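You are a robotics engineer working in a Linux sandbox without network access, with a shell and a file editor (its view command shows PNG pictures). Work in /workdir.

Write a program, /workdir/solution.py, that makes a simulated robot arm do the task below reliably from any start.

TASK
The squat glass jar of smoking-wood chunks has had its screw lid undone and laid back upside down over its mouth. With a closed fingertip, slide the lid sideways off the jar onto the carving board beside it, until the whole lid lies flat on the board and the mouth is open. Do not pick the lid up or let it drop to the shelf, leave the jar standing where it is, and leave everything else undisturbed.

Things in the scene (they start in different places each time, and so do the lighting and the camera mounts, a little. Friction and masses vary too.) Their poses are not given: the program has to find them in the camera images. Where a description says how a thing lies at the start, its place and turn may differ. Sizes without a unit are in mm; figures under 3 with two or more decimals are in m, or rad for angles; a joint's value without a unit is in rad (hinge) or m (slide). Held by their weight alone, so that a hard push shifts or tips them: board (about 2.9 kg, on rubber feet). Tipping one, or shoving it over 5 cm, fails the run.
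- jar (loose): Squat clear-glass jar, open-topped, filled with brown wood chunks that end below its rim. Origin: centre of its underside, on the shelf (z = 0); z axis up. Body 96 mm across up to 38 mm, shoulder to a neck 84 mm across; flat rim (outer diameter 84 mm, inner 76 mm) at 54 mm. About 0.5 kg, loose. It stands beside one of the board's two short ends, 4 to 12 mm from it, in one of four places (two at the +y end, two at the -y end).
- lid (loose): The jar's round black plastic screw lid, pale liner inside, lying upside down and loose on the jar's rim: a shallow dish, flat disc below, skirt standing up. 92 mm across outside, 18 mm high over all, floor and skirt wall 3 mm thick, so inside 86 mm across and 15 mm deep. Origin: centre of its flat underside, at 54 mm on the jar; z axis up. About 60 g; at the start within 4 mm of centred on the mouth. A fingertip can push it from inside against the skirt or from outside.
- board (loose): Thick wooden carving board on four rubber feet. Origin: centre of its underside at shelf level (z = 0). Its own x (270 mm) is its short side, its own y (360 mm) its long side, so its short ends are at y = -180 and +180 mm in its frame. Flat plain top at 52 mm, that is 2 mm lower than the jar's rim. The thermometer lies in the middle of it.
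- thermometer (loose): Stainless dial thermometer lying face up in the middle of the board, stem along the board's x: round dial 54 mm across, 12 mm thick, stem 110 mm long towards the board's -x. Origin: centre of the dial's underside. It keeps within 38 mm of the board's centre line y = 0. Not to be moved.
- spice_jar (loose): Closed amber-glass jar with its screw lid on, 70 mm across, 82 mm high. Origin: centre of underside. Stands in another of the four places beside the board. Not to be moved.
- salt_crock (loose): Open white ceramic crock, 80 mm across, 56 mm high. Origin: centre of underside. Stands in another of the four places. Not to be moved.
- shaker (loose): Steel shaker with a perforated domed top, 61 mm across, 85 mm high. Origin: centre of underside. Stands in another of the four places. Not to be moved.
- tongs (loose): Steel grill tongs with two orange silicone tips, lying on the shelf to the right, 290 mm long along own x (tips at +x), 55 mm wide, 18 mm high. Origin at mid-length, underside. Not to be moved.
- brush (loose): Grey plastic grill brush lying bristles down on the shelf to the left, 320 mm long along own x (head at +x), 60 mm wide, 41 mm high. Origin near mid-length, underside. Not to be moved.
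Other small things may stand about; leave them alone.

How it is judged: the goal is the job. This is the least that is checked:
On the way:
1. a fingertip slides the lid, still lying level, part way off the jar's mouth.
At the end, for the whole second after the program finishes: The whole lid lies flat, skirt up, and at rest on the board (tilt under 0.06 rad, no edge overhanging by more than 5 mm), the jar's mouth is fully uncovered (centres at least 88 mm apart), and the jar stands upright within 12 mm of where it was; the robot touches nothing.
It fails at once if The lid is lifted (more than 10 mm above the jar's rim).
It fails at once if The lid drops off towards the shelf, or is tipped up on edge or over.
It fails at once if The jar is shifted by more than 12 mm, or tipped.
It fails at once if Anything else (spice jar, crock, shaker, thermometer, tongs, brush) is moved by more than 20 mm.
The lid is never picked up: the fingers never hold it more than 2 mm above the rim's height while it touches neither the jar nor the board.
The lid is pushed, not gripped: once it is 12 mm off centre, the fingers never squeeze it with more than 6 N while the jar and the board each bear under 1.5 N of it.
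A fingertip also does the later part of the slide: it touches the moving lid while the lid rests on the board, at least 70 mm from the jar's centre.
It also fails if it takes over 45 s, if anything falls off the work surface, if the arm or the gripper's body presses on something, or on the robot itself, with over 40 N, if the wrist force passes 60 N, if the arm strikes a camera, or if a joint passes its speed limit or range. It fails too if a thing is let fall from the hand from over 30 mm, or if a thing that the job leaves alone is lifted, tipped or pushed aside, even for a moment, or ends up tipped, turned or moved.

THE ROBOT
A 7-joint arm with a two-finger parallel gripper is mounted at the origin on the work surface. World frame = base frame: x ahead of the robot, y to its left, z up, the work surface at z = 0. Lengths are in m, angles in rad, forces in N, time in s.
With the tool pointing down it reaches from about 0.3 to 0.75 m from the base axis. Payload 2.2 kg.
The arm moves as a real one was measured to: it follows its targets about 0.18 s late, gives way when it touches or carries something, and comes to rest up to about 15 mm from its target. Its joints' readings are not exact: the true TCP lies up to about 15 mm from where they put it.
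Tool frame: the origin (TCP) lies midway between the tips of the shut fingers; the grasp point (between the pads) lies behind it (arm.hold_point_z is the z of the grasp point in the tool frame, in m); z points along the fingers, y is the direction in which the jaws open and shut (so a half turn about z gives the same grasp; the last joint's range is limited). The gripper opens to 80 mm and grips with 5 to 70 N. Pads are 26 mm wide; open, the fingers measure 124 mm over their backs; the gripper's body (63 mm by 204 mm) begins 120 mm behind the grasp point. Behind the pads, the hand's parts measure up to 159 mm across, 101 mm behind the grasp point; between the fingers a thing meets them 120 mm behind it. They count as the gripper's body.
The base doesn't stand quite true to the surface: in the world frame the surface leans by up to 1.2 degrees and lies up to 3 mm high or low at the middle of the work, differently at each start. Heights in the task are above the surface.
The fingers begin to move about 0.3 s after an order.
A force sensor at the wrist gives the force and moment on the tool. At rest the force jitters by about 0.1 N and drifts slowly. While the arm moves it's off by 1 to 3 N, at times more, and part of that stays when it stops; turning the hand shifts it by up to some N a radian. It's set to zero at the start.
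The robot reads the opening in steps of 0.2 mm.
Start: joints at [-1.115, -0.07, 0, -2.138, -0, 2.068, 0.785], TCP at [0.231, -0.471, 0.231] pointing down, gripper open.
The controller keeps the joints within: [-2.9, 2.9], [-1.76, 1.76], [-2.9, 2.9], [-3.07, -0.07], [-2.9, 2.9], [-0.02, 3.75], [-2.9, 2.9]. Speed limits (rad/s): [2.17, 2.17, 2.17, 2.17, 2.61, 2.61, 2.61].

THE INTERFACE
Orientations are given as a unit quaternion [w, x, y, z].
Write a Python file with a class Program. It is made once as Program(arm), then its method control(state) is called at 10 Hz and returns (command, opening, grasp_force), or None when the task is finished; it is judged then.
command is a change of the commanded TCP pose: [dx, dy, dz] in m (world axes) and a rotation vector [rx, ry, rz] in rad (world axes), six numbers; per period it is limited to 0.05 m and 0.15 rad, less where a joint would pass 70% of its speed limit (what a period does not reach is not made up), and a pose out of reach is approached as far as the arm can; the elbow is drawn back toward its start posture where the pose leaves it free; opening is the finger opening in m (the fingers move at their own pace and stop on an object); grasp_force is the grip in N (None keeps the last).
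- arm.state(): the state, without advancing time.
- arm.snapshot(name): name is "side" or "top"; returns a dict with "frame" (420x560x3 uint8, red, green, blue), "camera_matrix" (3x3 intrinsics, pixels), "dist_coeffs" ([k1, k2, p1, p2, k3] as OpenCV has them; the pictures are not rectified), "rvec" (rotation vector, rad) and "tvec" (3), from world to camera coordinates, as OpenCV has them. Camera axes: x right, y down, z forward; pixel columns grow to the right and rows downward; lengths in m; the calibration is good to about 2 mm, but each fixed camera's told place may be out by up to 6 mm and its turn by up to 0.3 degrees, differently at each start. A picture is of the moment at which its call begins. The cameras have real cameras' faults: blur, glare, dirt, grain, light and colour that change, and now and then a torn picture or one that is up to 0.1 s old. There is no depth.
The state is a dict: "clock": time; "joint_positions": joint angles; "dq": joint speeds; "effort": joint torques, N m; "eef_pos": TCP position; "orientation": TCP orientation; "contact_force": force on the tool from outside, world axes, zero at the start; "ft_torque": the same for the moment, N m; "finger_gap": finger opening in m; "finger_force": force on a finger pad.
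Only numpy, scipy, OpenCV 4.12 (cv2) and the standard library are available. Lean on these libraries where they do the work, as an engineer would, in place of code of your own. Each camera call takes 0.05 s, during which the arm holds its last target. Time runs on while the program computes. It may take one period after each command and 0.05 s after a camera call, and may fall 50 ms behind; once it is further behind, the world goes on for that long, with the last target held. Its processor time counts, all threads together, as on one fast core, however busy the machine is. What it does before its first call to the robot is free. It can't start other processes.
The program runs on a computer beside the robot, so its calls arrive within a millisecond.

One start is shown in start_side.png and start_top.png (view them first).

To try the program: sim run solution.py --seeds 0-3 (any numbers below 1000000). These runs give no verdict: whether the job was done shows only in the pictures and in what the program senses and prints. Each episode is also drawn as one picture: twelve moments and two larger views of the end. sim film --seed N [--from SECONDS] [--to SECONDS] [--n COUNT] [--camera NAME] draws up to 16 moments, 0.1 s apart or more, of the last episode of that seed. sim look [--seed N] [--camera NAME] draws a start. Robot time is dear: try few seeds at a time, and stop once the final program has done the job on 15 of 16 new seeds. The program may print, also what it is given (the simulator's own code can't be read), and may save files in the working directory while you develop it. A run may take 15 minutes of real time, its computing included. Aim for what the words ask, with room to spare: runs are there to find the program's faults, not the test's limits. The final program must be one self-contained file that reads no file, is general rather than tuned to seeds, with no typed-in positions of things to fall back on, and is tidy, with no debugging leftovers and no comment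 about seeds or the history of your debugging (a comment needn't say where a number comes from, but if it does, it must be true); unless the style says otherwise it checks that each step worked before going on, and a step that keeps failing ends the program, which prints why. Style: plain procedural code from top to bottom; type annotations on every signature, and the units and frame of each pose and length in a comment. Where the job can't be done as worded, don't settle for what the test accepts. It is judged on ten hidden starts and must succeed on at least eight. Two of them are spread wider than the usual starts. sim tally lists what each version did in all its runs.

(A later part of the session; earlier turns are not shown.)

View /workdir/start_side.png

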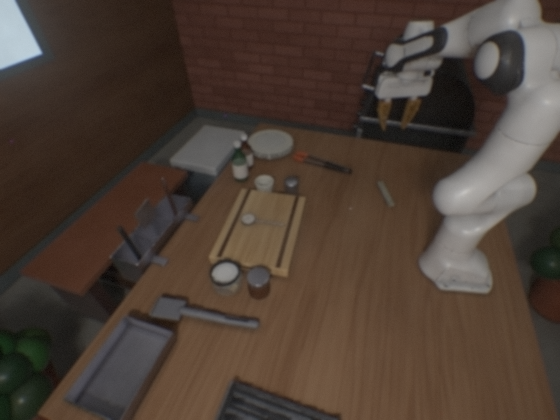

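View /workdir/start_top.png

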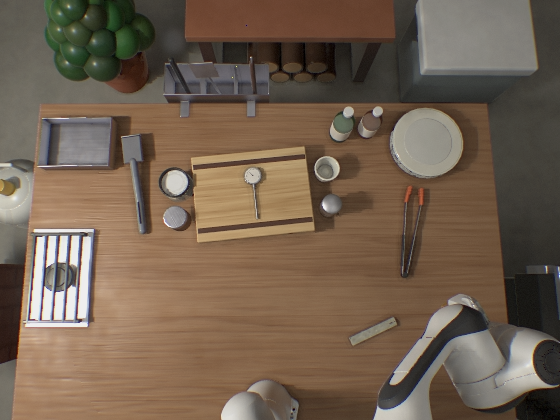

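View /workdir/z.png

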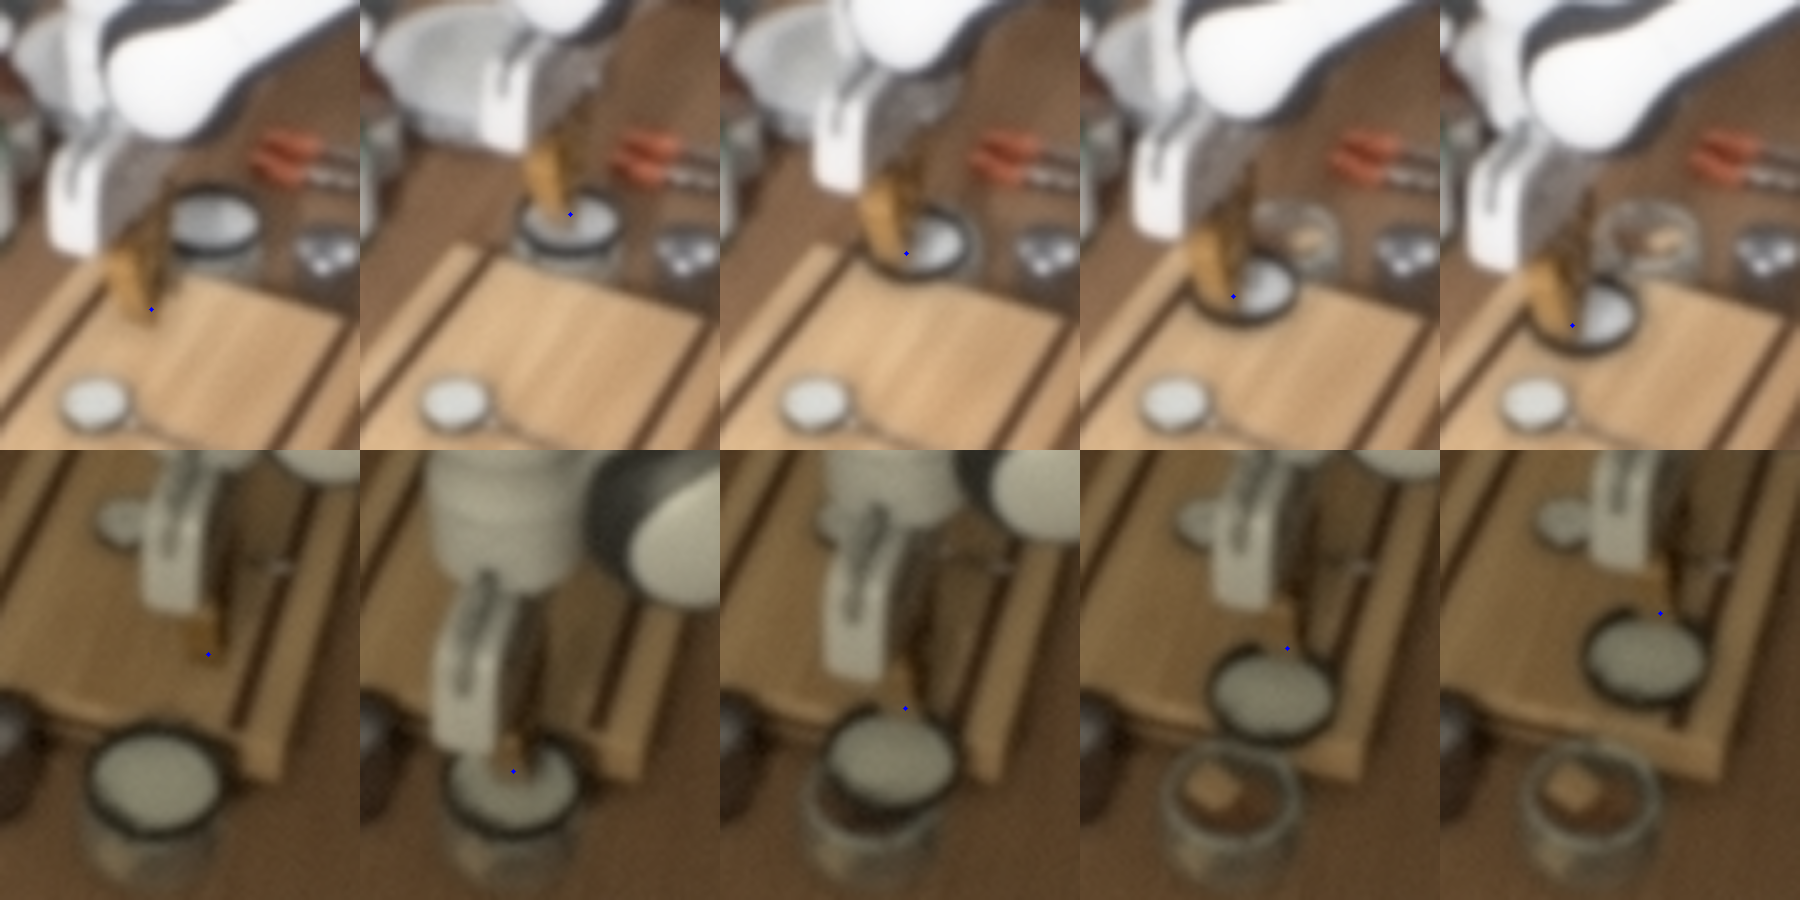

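```bash
cd /workdir; cat > solution.py <<'E'
"""Slide an upturned lid off its jar onto the carving board with a closed fingertip.

The board and the lid are found from above. The fingertip feels for the board's top and for the
lid's floor, then draws the lid along by the inside of its skirt, so that the lid trails it and
centres itself. The side camera tells where to stop, and the top camera checks the result.

Units are m, rad, N and s. "World" is the robot's base frame. The "board frame" has its origin at
the board's centre, x along its short side and y along its long side.
"""
from collections.abc import Generator
from dataclasses import dataclass
from typing import Any

import cv2
import numpy as np
from scipy.spatial.transform import Rotation

Order = tuple[np.ndarray, float, float]  # pose change (m, rad, world), opening (m), grip (N)
Shot = dict[str, Any]  # a picture with its calibration, as arm.snapshot gives it

# Sizes of the things, m. Heights are above the shelf.
BOARD_HALF = np.array([0.135, 0.180])  # half sides, board frame
BOARD_TOP = 0.052
STRIPE_X = 0.100  # middle of the two dark stripes, +-x in the board frame
STRIPE_HALF = np.array([0.0075, 0.176])  # half sides of a stripe, board frame
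THERMOMETER_REACH = 0.038  # +-y in the board frame
JAR_RIM = 0.054
JAR_OFFSET = 0.056  # from the board's end to the jar's centre, give or take 4 mm
LID_RADIUS = 0.046
LID_WALL = 0.003  # thickness of floor and skirt
LID_DEPTH = 0.015  # from the floor's top to the skirt's top
LINER_RADIUS = 0.042

# Vision.
WORK_CENTRE = np.array([0.525, 0.0])  # middle of the arm's reach ahead, m, world xy
PIXEL = 0.001  # pixel size of the fine plan views, m
BLUR = {"top": 0.0015, "side": 0.004}  # blur of each camera at the lid (sigma), m
BOARD_MATCH = 0.55  # least correlation taken for the board
LID_MATCH = 0.70  # least correlation taken for the lid

# Motion. Lengths are in m and speeds in m/s.
PERIOD = 0.1  # s
LAG = 3  # periods by which the arm trails a moving target
GRIP = 20.0  # N, keeps the fingers shut
TRIM_GAIN = 0.2  # share of the position error added to the command each period
TRAVEL_HEIGHT = 0.17  # world z of the TCP between places, well above the things by the board
HEIGHT_DOUBT = 0.027  # how far a surface may be from its nominal height, as the arm reads it
TRAVEL_SPEED = 0.35
NEAR_SPEED = 0.12
SLIDE_SPEED = 0.04
TOUCH_SPEED = 0.015
TOUCH_FORCE = 3.0  # N, taken for contact once the arm has also stalled
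BLOCKED_FORCE = 10.0  # N, change that ends a move
CLEARANCE = 0.007  # from the lid's floor up to the fingertip while sliding
TRAIL = 0.030  # from the TCP back to the centre of the lid that it draws
LAST_STRETCH = 0.020  # part of the slide left until the side camera has measured the lid
EDGE_MARGIN = 0.005  # least distance from the lid to the board's edges at the end
LATEST_RETRY = 26.0  # s on the clock after which another slide would not fit into the time


class StepFailed(Exception):
    """A step did not work and the job cannot go on."""


@dataclass
class Board:
    centre: np.ndarray  # m, world xy
    yaw: float  # rad, about world z


@dataclass
class Hand:
    arm: Any
    path: list[np.ndarray]  # TCP positions wanted so far, one per period, m, world
    sent: np.ndarray  # TCP position commanded, m, world
    trim: np.ndarray  # offset that makes up for the arm's friction and sag, m, world
    turn_wanted: Rotation  # tool to world
    turn_sent: Rotation  # tool to world


# ---------------------------------------------------------------- vision

def axes(yaw: float) -> np.ndarray:
    """Matrix that takes xy in a frame turned by yaw (rad, about z) to world xy."""
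    return np.array([[np.cos(yaw), -np.sin(yaw)], [np.sin(yaw), np.cos(yaw)]])


def to_world(board: Board, point: np.ndarray) -> np.ndarray:
    """Board frame xy to world xy, m."""
    return board.centre + axes(board.yaw) @ point


def to_board(board: Board, point: np.ndarray) -> np.ndarray:
    """World xy to board frame xy, m."""
    return axes(board.yaw).T @ (point - board.centre)


def photograph(arm: Any, camera: str) -> Shot:
    """Median of three pictures of a still scene, which removes tears and some grain."""
    shots = [arm.snapshot(camera) for _ in range(3)]
    frame = np.median([shot["frame"] for shot in shots], axis=0).astype(np.float32)
    return {**shots[0], "frame": frame, "camera": camera}


def grid(half: np.ndarray, pixel: float) -> list[np.ndarray]:
    """x and y (m, from the middle) of each pixel of a plan view with the given half sides (m)."""
    return np.meshgrid(*(np.arange(-n, n + 1) * pixel for n in np.round(half / pixel)))


def plan_view(shot: Shot, centre: np.ndarray, yaw: float, z: float, half: np.ndarray,
              pixel: float) -> np.ndarray:
    """The picture laid onto the level plane at world height z (m).

    The view is centred on centre (m, world xy) and turned by yaw (rad); half gives its half
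    sides and pixel its pixel size (m). Columns run along its x and rows along its y.
    """
    count = np.round(half / pixel).astype(int)
    plane = np.zeros((3, 3))
    plane[:2, :2] = axes(yaw) * pixel
    plane[:, 2] = [*(centre - axes(yaw) @ (count * pixel)), z]
    to_camera = cv2.Rodrigues(np.asarray(shot["rvec"], float))[0] @ plane
    to_camera[:, 2] += np.ravel(shot["tvec"])
    maps = cv2.initUndistortRectifyMap(
        np.asarray(shot["camera_matrix"], float), np.asarray(shot["dist_coeffs"], float),
        np.linalg.inv(to_camera), np.eye(3), (2 * count + 1).tolist(), cv2.CV_32FC1)
    return cv2.remap(shot["frame"], *maps, cv2.INTER_LINEAR, borderMode=cv2.BORDER_REPLICATE)


def best_match(view: np.ndarray, model: np.ndarray, pixel: float,
               mask: np.ndarray | None = None) -> tuple[float, np.ndarray]:
    """Best correlation of model in view, and its offset (m, view axes) from the view's middle."""
    scores = cv2.matchTemplate(view, model, cv2.TM_CCOEFF_NORMED, mask=mask)
    _, score, _, place = cv2.minMaxLoc(np.nan_to_num(scores, nan=-1, posinf=-1, neginf=-1))
    return score, (np.array(place) - np.array(scores.shape[::-1]) // 2) * pixel


def edges(grey: np.ndarray, pixel: float) -> np.ndarray:
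    """Band-passed log brightness: keeps outlines, drops wood grain and uneven light."""
    level = np.log(grey.astype(np.float32) + 10)
    return (cv2.GaussianBlur(level, None, 0.003 / pixel)
            - cv2.GaussianBlur(level, None, 0.012 / pixel))


def match_board(shot: Shot, guess: Board, reach: float, turns: np.ndarray,
                pixel: float) -> tuple[float, Board]:
    """Best board pose within reach (m) of guess, over the given turns (rad) from its yaw."""
    half = BOARD_HALF + 0.02
    x, y = np.abs(grid(half, pixel))
    inside = np.minimum(BOARD_HALF[0] - x, BOARD_HALF[1] - y)
    in_stripe = np.minimum(STRIPE_HALF[0] - np.abs(x - STRIPE_X), STRIPE_HALF[1] - y)
    wood, stripes = np.clip(np.array([inside, in_stripe]) / pixel + 0.5, 0, 1)
    model = edges(100 + 70 * wood - 110 * stripes, pixel)
    found = []
    for yaw in guess.yaw + turns:
        view = plan_view(shot, guess.centre, yaw, BOARD_TOP, half + reach, pixel)
        score, offset = best_match(edges(view[..., :2].mean(axis=2), pixel), model, pixel)
        found.append((score, Board(guess.centre + axes(yaw) @ offset, yaw)))
    return max(found, key=lambda match: match[0])


def match_lid(shot: Shot, guess: np.ndarray, yaw: float, underside: float, reach: np.ndarray,
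              finger: np.ndarray | None = None) -> tuple[float, np.ndarray]:
    """Best correlation with a black ring round a pale liner, and the lid's centre (m, world xy).

    The search spans +-reach (m, along axes turned by yaw) about guess (m, world xy), for a lid
    whose underside is at that world height (m). finger is the fingertip's offset from the lid's
    centre (m, world xy) if it is in the lid; what the fingers hide is then left out.
    """
    floor = underside + LID_WALL
    eye = -cv2.Rodrigues(np.asarray(shot["rvec"], float))[0].T @ np.ravel(shot["tvec"])
    slant = axes(yaw).T @ (guess - eye[:2]) / (eye[2] - floor)  # shift in the view per m of height
    half = np.full(2, LID_RADIUS + 0.02)
    x, y = grid(half, PIXEL)

    def distance(foot: np.ndarray, low: float, high: float) -> np.ndarray:
        """Distance (m) in the view from an upright line, between two heights above the floor."""
        dx, dy = x - foot[0], y - foot[1]
        height = np.clip((dx * slant[0] + dy * slant[1]) / (slant @ slant + 1e-9), low, high)
        return np.hypot(dx - slant[0] * height, dy - slant[1] * height)

    middle = np.zeros(2)
    outline = distance(middle, -LID_WALL, LID_DEPTH)
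    model = np.where(outline < LID_RADIUS, 0.0, 0.45).astype(np.float32)
    model[(distance(middle, 0, 0) < LINER_RADIUS)
          & (distance(middle, LID_DEPTH, LID_DEPTH) < LID_RADIUS - LID_WALL)] = 1.0
    model = cv2.GaussianBlur(model, None, BLUR[shot["camera"]] / PIXEL)
    mask = outline < LID_RADIUS + 0.008
    if finger is not None:
        mask &= distance(axes(yaw).T @ finger, LID_DEPTH + CLEARANCE, 0.15) > 0.022
    view = np.log(plan_view(shot, guess, yaw, floor, half + reach, PIXEL).mean(axis=2) + 10)
    score, offset = best_match(view, model, PIXEL, mask.astype(np.float32))
    return score, guess + axes(yaw) @ offset


def survey(arm: Any) -> tuple[Board, np.ndarray, np.ndarray]:
    """The board, the lid's centre, and how far off the side camera sees it (m, world xy)."""
    for _ in range(3):
        top, side = photograph(arm, "top"), photograph(arm, "side")
        _, board = match_board(top, Board(WORK_CENTRE, 0.0), 0.28,
                               np.radians(np.arange(-45, 46, 3)), 0.005)
        score, board = match_board(top, board, 0.008, np.radians(np.linspace(-2, 2, 9)), PIXEL)
        if score < BOARD_MATCH:
            reason = f"the board was not found (match {score:.2f})"
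            continue
        found = []
        for quarter in ((1, 1), (1, -1), (-1, 1), (-1, -1)):
            place = np.array([BOARD_HALF[0] / 2, BOARD_HALF[1] + JAR_OFFSET]) * quarter
            from_top, lid = match_lid(top, to_world(board, place), board.yaw, JAR_RIM,
                                      np.array([0.05, 0.02]))
            from_side, seen = match_lid(side, lid, board.yaw, JAR_RIM, np.array([0.02, 0.03]))
            found.append(((2 * from_top + from_side) / 3, lid, seen - lid))
        score, lid, side_bias = max(found, key=lambda match: match[0])
        if score >= LID_MATCH:
            return board, lid, side_bias
        reason = f"the lid was not found beside the board (match {score:.2f})"
    raise StepFailed(reason)


def find_lid_again(arm: Any, board: Board, start: np.ndarray, goal: np.ndarray) -> np.ndarray:
    """The lid's centre, looked for from above between start and goal (all m, world xy)."""
    reach = np.abs(axes(board.yaw).T @ (goal - start)) / 2 + 0.04
    for _ in range(3):
        score, lid = match_lid(photograph(arm, "top"), (start + goal) / 2, board.yaw, BOARD_TOP,
                               reach)
        if score >= LID_MATCH:
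            return lid
    raise StepFailed(f"the lid was not found after the slide (match {score:.2f})")


# ---------------------------------------------------------------- motion

def command(hand: Hand, wanted: np.ndarray, gain: float | np.ndarray) -> Order:
    """One period's order towards wanted (m, world), trimming out errors with the given gain."""
    error = hand.path[-LAG] - hand.arm.state()["eef_pos"]
    hand.trim = np.clip(hand.trim + gain * error, -0.025, 0.025)
    hand.path.append(wanted)
    shift = wanted + hand.trim - hand.sent
    shift *= min(1.0, 0.049 / (np.linalg.norm(shift) + 1e-9))
    turn = (hand.turn_wanted * hand.turn_sent.inv()).as_rotvec()
    turn *= min(1.0, 0.08 / (np.linalg.norm(turn) + 1e-9))
    hand.sent = hand.sent + shift
    hand.turn_sent = Rotation.from_rotvec(turn) * hand.turn_sent
    return np.r_[shift, turn], 0.0, GRIP


def move(hand: Hand, goal: np.ndarray, speed: float,
         gain: float = 0.0) -> Generator[Order, None, None]:
    """Lead the TCP straight to goal (m, world) at a mean speed (m/s), easing in and out."""
    start = hand.path[-1]
    force = hand.arm.state()["contact_force"]
    periods = max(3, int(np.ceil(np.linalg.norm(goal - start) / speed / PERIOD)))
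    for share in np.arange(1, periods + 1) / periods:
        yield command(hand, start + (goal - start) * share ** 2 * (3 - 2 * share), gain)
        if np.linalg.norm(hand.arm.state()["contact_force"] - force) > BLOCKED_FORCE:
            raise StepFailed("the hand met something in its way")


def settle(hand: Hand, across: float, upright: float) -> Generator[Order, None, None]:
    """Wait until the TCP is at the end of its path to within the two tolerances (m)."""
    goal = hand.path[-1]
    for period in range(30):
        yield command(hand, goal, TRIM_GAIN if period >= LAG else 0.0)
        error = hand.arm.state()["eef_pos"] - goal
        if period >= LAG - 1 and np.linalg.norm(error[:2]) < across and abs(error[2]) < upright:
            return
    raise StepFailed(f"the arm stays {np.linalg.norm(error) * 1000:.0f} mm from its target")


def feel_down(hand: Hand, lowest: float, what: str) -> Generator[Order, None, float]:
    """Lower the fingertip until it rests on something; return the TCP's world z (m) there.

    The search is given up at the world height lowest (m).
    """
    state = hand.arm.state()
    forces = [state["contact_force"][2]]
    wanted = hand.path[-1]
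    while state["eef_pos"][2] > lowest and wanted[2] > lowest - 0.02:
        wanted = wanted - [0, 0, TOUCH_SPEED * PERIOD]
        height = state["eef_pos"][2]
        yield command(hand, wanted, np.array([TRIM_GAIN, TRIM_GAIN, 0.0]))
        state = hand.arm.state()
        forces.append(state["contact_force"][2])
        stalled = height - state["eef_pos"][2] < TOUCH_SPEED * PERIOD / 3
        if stalled and forces[-1] - np.percentile(forces, 25) > TOUCH_FORCE:
            hand.path.append(np.r_[wanted[:2], state["eef_pos"][2]])
            return state["eef_pos"][2]
    raise StepFailed(f"the fingertip did not meet {what}")


# ---------------------------------------------------------------- the job

def feel_board(hand: Hand, spot: np.ndarray) -> Generator[Order, None, float]:
    """Touch the board at spot (m, world xy); return its top's world z (m) as the arm reads it."""
    yield from move(hand, np.r_[spot, TRAVEL_HEIGHT], TRAVEL_SPEED)
    yield from move(hand, np.r_[spot, BOARD_TOP + HEIGHT_DOUBT + 0.004], NEAR_SPEED)
    yield from settle(hand, 0.005, 0.004)
    if hand.arm.state()["finger_gap"] > 0.003:
        raise StepFailed("the fingers did not shut")
    board_z = yield from feel_down(hand, BOARD_TOP - HEIGHT_DOUBT, "the board")
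    yield from move(hand, np.r_[spot, board_z + 0.05], NEAR_SPEED / 2)
    return board_z


def enter_lid(hand: Hand, lid: np.ndarray, board_z: float) -> Generator[Order, None, float]:
    """Put the fingertip into the lid at lid (m, world xy), clear of its floor.

    board_z is the board's top and the result is the lid's floor, both as world z (m).
    """
    floor_z = board_z + JAR_RIM - BOARD_TOP + LID_WALL
    yield from move(hand, np.r_[lid, hand.path[-1][2]], TRAVEL_SPEED / 2)
    yield from move(hand, np.r_[lid, floor_z + LID_DEPTH + 0.012], NEAR_SPEED)
    yield from settle(hand, 0.004, 0.004)
    touched = yield from feel_down(hand, floor_z - 0.010, "the lid's floor")
    if touched > floor_z + LID_DEPTH * 0.6:
        yield from move(hand, np.r_[lid, TRAVEL_HEIGHT], NEAR_SPEED)
        raise StepFailed("the fingertip landed on the lid's skirt")
    yield from move(hand, np.r_[lid, touched + CLEARANCE], SLIDE_SPEED)
    yield from settle(hand, 0.008, 0.003)
    return touched


def draw_lid(hand: Hand, board: Board, lid: np.ndarray, goal: np.ndarray, board_z: float,
             side_bias: np.ndarray) -> Generator[Order, None, None]:
    """Draw the lid from lid to goal (m, world xy), then take the fingertip off its skirt.

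    board_z is the board's top (m, world z) and side_bias the side camera's error (m, world xy).
    """
    ahead = (goal - lid) / np.linalg.norm(goal - lid)
    height = board_z + LID_WALL + CLEARANCE
    pause = goal - ahead * LAST_STRETCH
    yield from move(hand, np.r_[pause + ahead * TRAIL, height], SLIDE_SPEED, TRIM_GAIN)
    yield from settle(hand, 0.006, 0.003)

    finger = hand.arm.state()["eef_pos"][:2]
    expected = finger - ahead * TRAIL
    score, seen = match_lid(photograph(hand.arm, "side"), expected + side_bias, board.yaw,
                            BOARD_TOP, np.full(2, 0.03), ahead * TRAIL)
    if score >= LID_MATCH:
        lid = seen - side_bias
    else:
        print(f"The side camera lost the lid (match {score:.2f}); going by the arm's readings.")
        lid = expected
    rest = max(0.0, (goal - lid) @ ahead)
    yield from move(hand, np.r_[finger + ahead * rest, height], SLIDE_SPEED / 2, TRIM_GAIN)
    yield from settle(hand, 0.005, 0.003)

    yield from move(hand, hand.path[-1] - np.r_[ahead * TRAIL * 0.7, 0], SLIDE_SPEED)
    yield from settle(hand, 0.012, 0.004)


def do_job(arm: Any) -> Generator[Order, None, None]:
    """All the steps in order, giving one order for each period."""
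    state = arm.state()
    home = np.array(state["eef_pos"])  # m, world; the arm hides nothing from the cameras there
    board, start, side_bias = survey(arm)
    hand = Hand(arm, path=[home] * LAG, sent=home, trim=np.zeros(3),
                turn_wanted=Rotation.from_euler("xz", [np.pi, board.yaw]),
                turn_sent=Rotation.from_quat(state["orientation"], scalar_first=True))

    # The goal lies midway between the board's end and the thermometer, a little away from the
    # nearer long edge.
    x, y = to_board(board, start)  # m, board frame
    goal = to_world(board, np.array([0.8 * x, np.sign(y) * (BOARD_HALF[1] + THERMOMETER_REACH) / 2]))
    board_z = yield from feel_board(hand, goal)

    lid = start  # m, world xy
    while True:
        yield from enter_lid(hand, lid, board_z)
        yield from draw_lid(hand, board, lid, goal, board_z, side_bias)
        yield from move(hand, np.r_[hand.path[-1][:2], TRAVEL_HEIGHT], NEAR_SPEED)
        yield from move(hand, home, TRAVEL_SPEED)
        lid = find_lid_again(arm, board, start, goal)
        margin = np.min(BOARD_HALF - np.abs(to_board(board, lid))) - LID_RADIUS  # m
        if margin >= EDGE_MARGIN:
            print(f"Done: the lid slid {np.linalg.norm(lid - start) * 1000:.0f} mm and lies "
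                  f"{margin * 1000:.0f} mm inside the board's edges.")
            return
        if arm.state()["clock"] > LATEST_RETRY:
            raise StepFailed("the lid is not well on the board, and there is no time to try again")
        print("The lid is not well on the board; sliding it again.")


class Program:
    def __init__(self, arm: Any) -> None:
        self.orders = do_job(arm)

    def control(self, state: dict[str, Any]) -> Order | None:
        try:
            return next(self.orders, None)
        except StepFailed as failure:
            print(f"Stopped at {state['clock']:.1f} s: {failure}.")
            return None
E
cat > t3.py <<'E'
from solution import *
import pickle
for f in ('6302','4950'):
    L,SH,(c,yaw,lid,goal)=pickle.load(open(f'logs/e_{f}.pkl','rb'))
    mk=lambda s,n:{**s,'frame':s['frame'].astype(np.float32),'camera':n}
    s,q=match_lid(mk(SH[0][2],'side'),lid,yaw,.054,np.full(2,.03)); bias=q-lid
    u=(goal-lid)/np.linalg.norm(goal-lid)
    print('bias',s,bias)
    for tag,st,side,top in SH[5:-1]:
        e=st['eef_pos'][:2]-u*.03
        s,q=match_lid(mk(side,'side'),e+bias,yaw,.052,np.full(2,.03),u*.03)
        s2,q2=match_lid(mk(side,'side'),e+bias,yaw,.052,np.full(2,.03))
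        print(tag,round(s,2),(q-bias).round(4),(q-bias-e).round(4),round(s2,2),(q2-bias).round(4))
    s,q=match_lid(mk(SH[-1][2],'side'),goal,yaw,.052,np.full(2,.03));print('end side',s,q-bias)
    print('end top',match_lid(mk(SH[-1][3],'top'),(goal+lid)/2,yaw,.052,np.array([.04,.1])))
E
python3 t3.py
```

```text
bias 0.9178978204727173 [0.00097495 0.00794037]
drag 0.82 [ 0.6327 -0.2301] [-0.0009  0.0011] 0.64 [ 0.6275 -0.2315]
drag 0.78 [ 0.6386 -0.2012] [ 0.001  -0.0001] 0.57 [ 0.6356 -0.2008]
drag 0.74 [ 0.6404 -0.1697] [-0.0009  0.0011] 0.52 [ 0.6393 -0.1706]
drag 0.8 [ 0.645  -0.1394] [0.0001 0.001 ] 0.54 [ 0.643  -0.1392]
hold 0.77 [ 0.6458 -0.1313] [0.0002 0.002 ] 0.52 [ 0.6437 -0.1321]
end side 0.9317170977592468 [ 0.64596212 -0.13061979]
end top (0.8316831588745117, array([ 0.6462668 , -0.12813843]))
bias 0.9141273498535156 [0.00106977 0.00799097]
drag 0.95 [0.4904 0.1189] [-0.004  0.005] 0.89 [0.4904 0.1189]
drag 0.92 [0.4906 0.0887] [-0.004  0.005] 0.88 [0.4906 0.0887]
drag 0.92 [0.4915 0.0586] [-0.003  0.005] 0.88 [0.4915 0.0586]
drag 0.9 [0.4902 0.0294] [-0.0039  0.006 ] 0.87 [0.4902 0.0294]
hold 0.91 [0.4908 0.0221] [-0.003  0.005] 0.88 [0.4908 0.0221]
end side 0.9155045747756958 [0.49102348 0.02256277]
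end top (0.8400315642356873, array([0.49001915, 0.02207152]))
```

```bash
cd /workdir; python3 - <<'E'
s=open('solution.py').read()
s=s.replace('''def match_lid(shot: Shot, guess: np.ndarray, yaw: float, underside: float, reach: np.ndarray,''','''def match_lid(shot: Shot, guess: np.ndarray, yaw: float, on_board: bool, reach: np.ndarray,''')
s=s.replace('''for a lid
    whose underside is at that world height (m). finger is the fingertip's offset from the lid's
    centre (m, world xy) if it is in the lid; what the fingers hide is then left out.
    """
    floor = underside + LID_WALL
''','''for a lid on
    the board or else on the jar. finger is the fingertip's offset from the lid's centre (m, world
    xy) if it is in the lid; what the fingers hide is then left out.
    """
    floor = (BOARD_TOP if on_board else JAR_RIM) + LID_WALL  # m, world z
    background = 0.8 if on_board else 0.45  # from 0 for the skirt to 1 for the liner
''')
s=s.replace("0.0, 0.45).astype","0.0, background).astype")
s=s.replace("board.yaw, JAR_RIM,","board.yaw, False,").replace("board.yaw, BOARD_TOP,\n                               reach)","board.yaw, True, reach)").replace("BOARD_TOP, np.full(2, 0.03), ahead","True, np.full(2, 0.03), ahead").replace("0.15) > 0.022","0.15) > 0.026")
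open('solution.py','w').write(s)
E
sed -i 's/yaw,.054/yaw,False/; s/yaw,.052/yaw,True/g' t3.py; python3 t3.py
cat > tail.py <<'E'

import pickle
_L=[];_S=[];_M=[]
_ph=photograph
def photograph(arm,camera):
    s=_ph(arm,camera); _S.append((arm.state(),{**s,'frame':s['frame'].astype(np.uint8)})); return s
_ml=match_lid
def match_lid(shot,guess,yaw,on_board,reach,finger=None):
    r=_ml(shot,guess,yaw,on_board,reach,finger)
    if on_board: print(' lid',shot['camera'],round(r[0],2),r[1].round(4),'vs guess',((r[1]-guess)*1e3).round(1))
    return r
_sv=survey
def survey(arm):
    r=_sv(arm); _M.append(r); print(' board',r[0].centre.round(3),np.degrees(r[0].yaw).round(1),'lid',r[1].round(4),to_board(r[0],r[1]).round(3),'bias',r[2].round(3)); return r
_fd=feel_down
def feel_down(hand,lowest,what):
    z=yield from _fd(hand,lowest,what); print(' touch',what,round(z*1e3,1),round(hand.arm.state()['clock'],1)); return z
_cm=command
def command(hand,wanted,gain):
    import sys
    st=hand.arm.state(); r=_cm(hand,wanted,gain)
    _L.append(dict(st,ref=wanted,sent=hand.sent,tag=sys._getframe(1).f_code.co_name,rerr=np.zeros(3))); return r
_P=Program
class Program(_P):
    def __init__(s,arm): super().__init__(arm); s.arm=arm
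    def control(s,st):
        r=super().control(st)
        if r is None:
            photograph(s.arm,'side')
            n='logs/r_%d.pkl'%(_M[0][1][0]*1e5); print(' ',n); pickle.dump((_L,_S,[(b.centre,b.yaw,l,q) for b,l,q in _M]),open(n,'wb'))
        return r
E
cat solution.py tail.py > dev.py; sim run dev.py --seeds 10-13
```

```text
bias 0.9178978204727173 [0.00097495 0.00794037]
drag 0.76 [ 0.6328 -0.2291] [-0.0007  0.0021] 0.63 [ 0.6297 -0.2297]
drag 0.78 [ 0.6387 -0.2002] [0.0011 0.0009] 0.61 [ 0.6357 -0.1998]
drag 0.79 [ 0.6404 -0.1697] [-0.0009  0.0011] 0.57 [ 0.6384 -0.1695]
drag 0.86 [ 0.6441 -0.1383] [-0.0007  0.0021] 0.61 [ 0.6431 -0.1382]
hold 0.83 [ 0.6458 -0.1313] [0.0002 0.002 ] 0.59 [ 0.6438 -0.1311]
end side 0.8959010243415833 [ 0.64596212 -0.13061979]
end top (0.8069206476211548, array([ 0.6462668 , -0.12813843]))
bias 0.9141273498535156 [0.00106977 0.00799097]
drag 0.87 [0.4904 0.1199] [-0.0039  0.006 ] 0.8 [0.4904 0.1189]
drag 0.9 [0.4906 0.0887] [-0.004  0.005] 0.85 [0.4906 0.0887]
drag 0.92 [0.4915 0.0586] [-0.003  0.005] 0.87 [0.4915 0.0586]
drag 0.89 [0.4902 0.0304] [-0.0039  0.007 ] 0.85 [0.4902 0.0304]
hold 0.9 [0.4908 0.0231] [-0.0029  0.006 ] 0.85 [0.4908 0.0231]
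end side 0.9071423411369324 [0.49102348 0.02256277]
end top (0.8377436995506287, array([0.49001915, 0.02207152]))
seed 10: ran (22.47 s, 0.22 s of it while the program computed)
  peaks (forces smoothed over 0.04 s; joint_speed as a share of its limit): {'wrist_N': 5.26, 'joint_speed': 0.39}
  printed:
     board [ 0.512 -0.105] -6.0 lid [0.4793 0.1345] [-0.058  0.235] bias [0.005 0.002]
     touch the board 58.2 5.4
     touch the lid's floor 64.0 10.4
     lid side 0.88 [0.4778 0.0451] vs guess [-5.5 14.7]
     lid top 0.85 [0.4726 0.0065] vs guess [ -5.8 -64.7]
    Done: the lid slid 128 mm and lies 27 mm inside the board's edges.
      logs/r_47931.pkl
seed 11: ran (23.36 s, 0.21 s of it while the program computed)
  peaks (forces smoothed over 0.04 s; joint_speed as a share of its limit): {'wrist_N': 5.24, 'joint_speed': 0.4}
  printed:
     board [ 0.475 -0.006] -8.0 lid [0.4526 0.2301] [-0.056  0.231] bias [0.012 0.005]
     touch the board 50.3 6.2
     touch the lid's floor 54.7 11.4
     lid side 0.87 [0.449  0.1388] vs guess [-10.3   5.5]
     lid top 0.81 [0.4363 0.1102] vs guess [-13.3 -58.7]
    Done: the lid slid 121 mm and lies 24 mm inside the board's edges.
      logs/r_45256.pkl
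seed 12: ran (23.96 s, 0.21 s of it while the program computed)
  peaks (forces smoothed over 0.04 s; joint_speed as a share of its limit): {'wrist_N': 4.96, 'joint_speed': 0.41}
  printed:
     board [0.481 0.026] 7.0 lid [0.398  0.2551] [-0.055  0.238] bias [0. 0.]
     touch the board 52.7 6.1
     touch the lid's floor 56.1 11.4
     lid side 0.8 [0.4147 0.1631] vs guess [-5.9 15.4]
     lid top 0.85 [0.4253 0.127 ] vs guess [ 14.  -64.8]
    Done: the lid slid 131 mm and lies 27 mm inside the board's edges.
      logs/r_39799.pkl
seed 13: ran (22.15 s, 0.2 s of it while the program computed)
  peaks (forces smoothed over 0.04 s; joint_speed as a share of its limit): {'wrist_N': 4.44, 'joint_speed': 0.34}
  printed:
     board [0.612 0.029] -4.0 lid [ 0.6546 -0.2091] [ 0.059 -0.234] bias [-0.01  -0.001]
     touch the board 55.1 5.7
     touch the lid's floor 59.6 10.9
     lid side 0.75 [ 0.644  -0.1008] vs guess [2.3 4.8]
     lid top 0.86 [ 0.6507 -0.08  ] vs guess [-2.4 66.3]
    Done: the lid slid 129 mm and lies 29 mm inside the board's edges.
      logs/r_65460.pkl
seed 10 drawn, picture: /workdir/pics/film_12_10.png
seed 11 drawn, picture: /workdir/pics/film_12_11.png
seed 12 drawn, picture: /workdir/pics/film_12_12.png
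seed 13 drawn, picture: /workdir/pics/film_12_13.png
4 run
```

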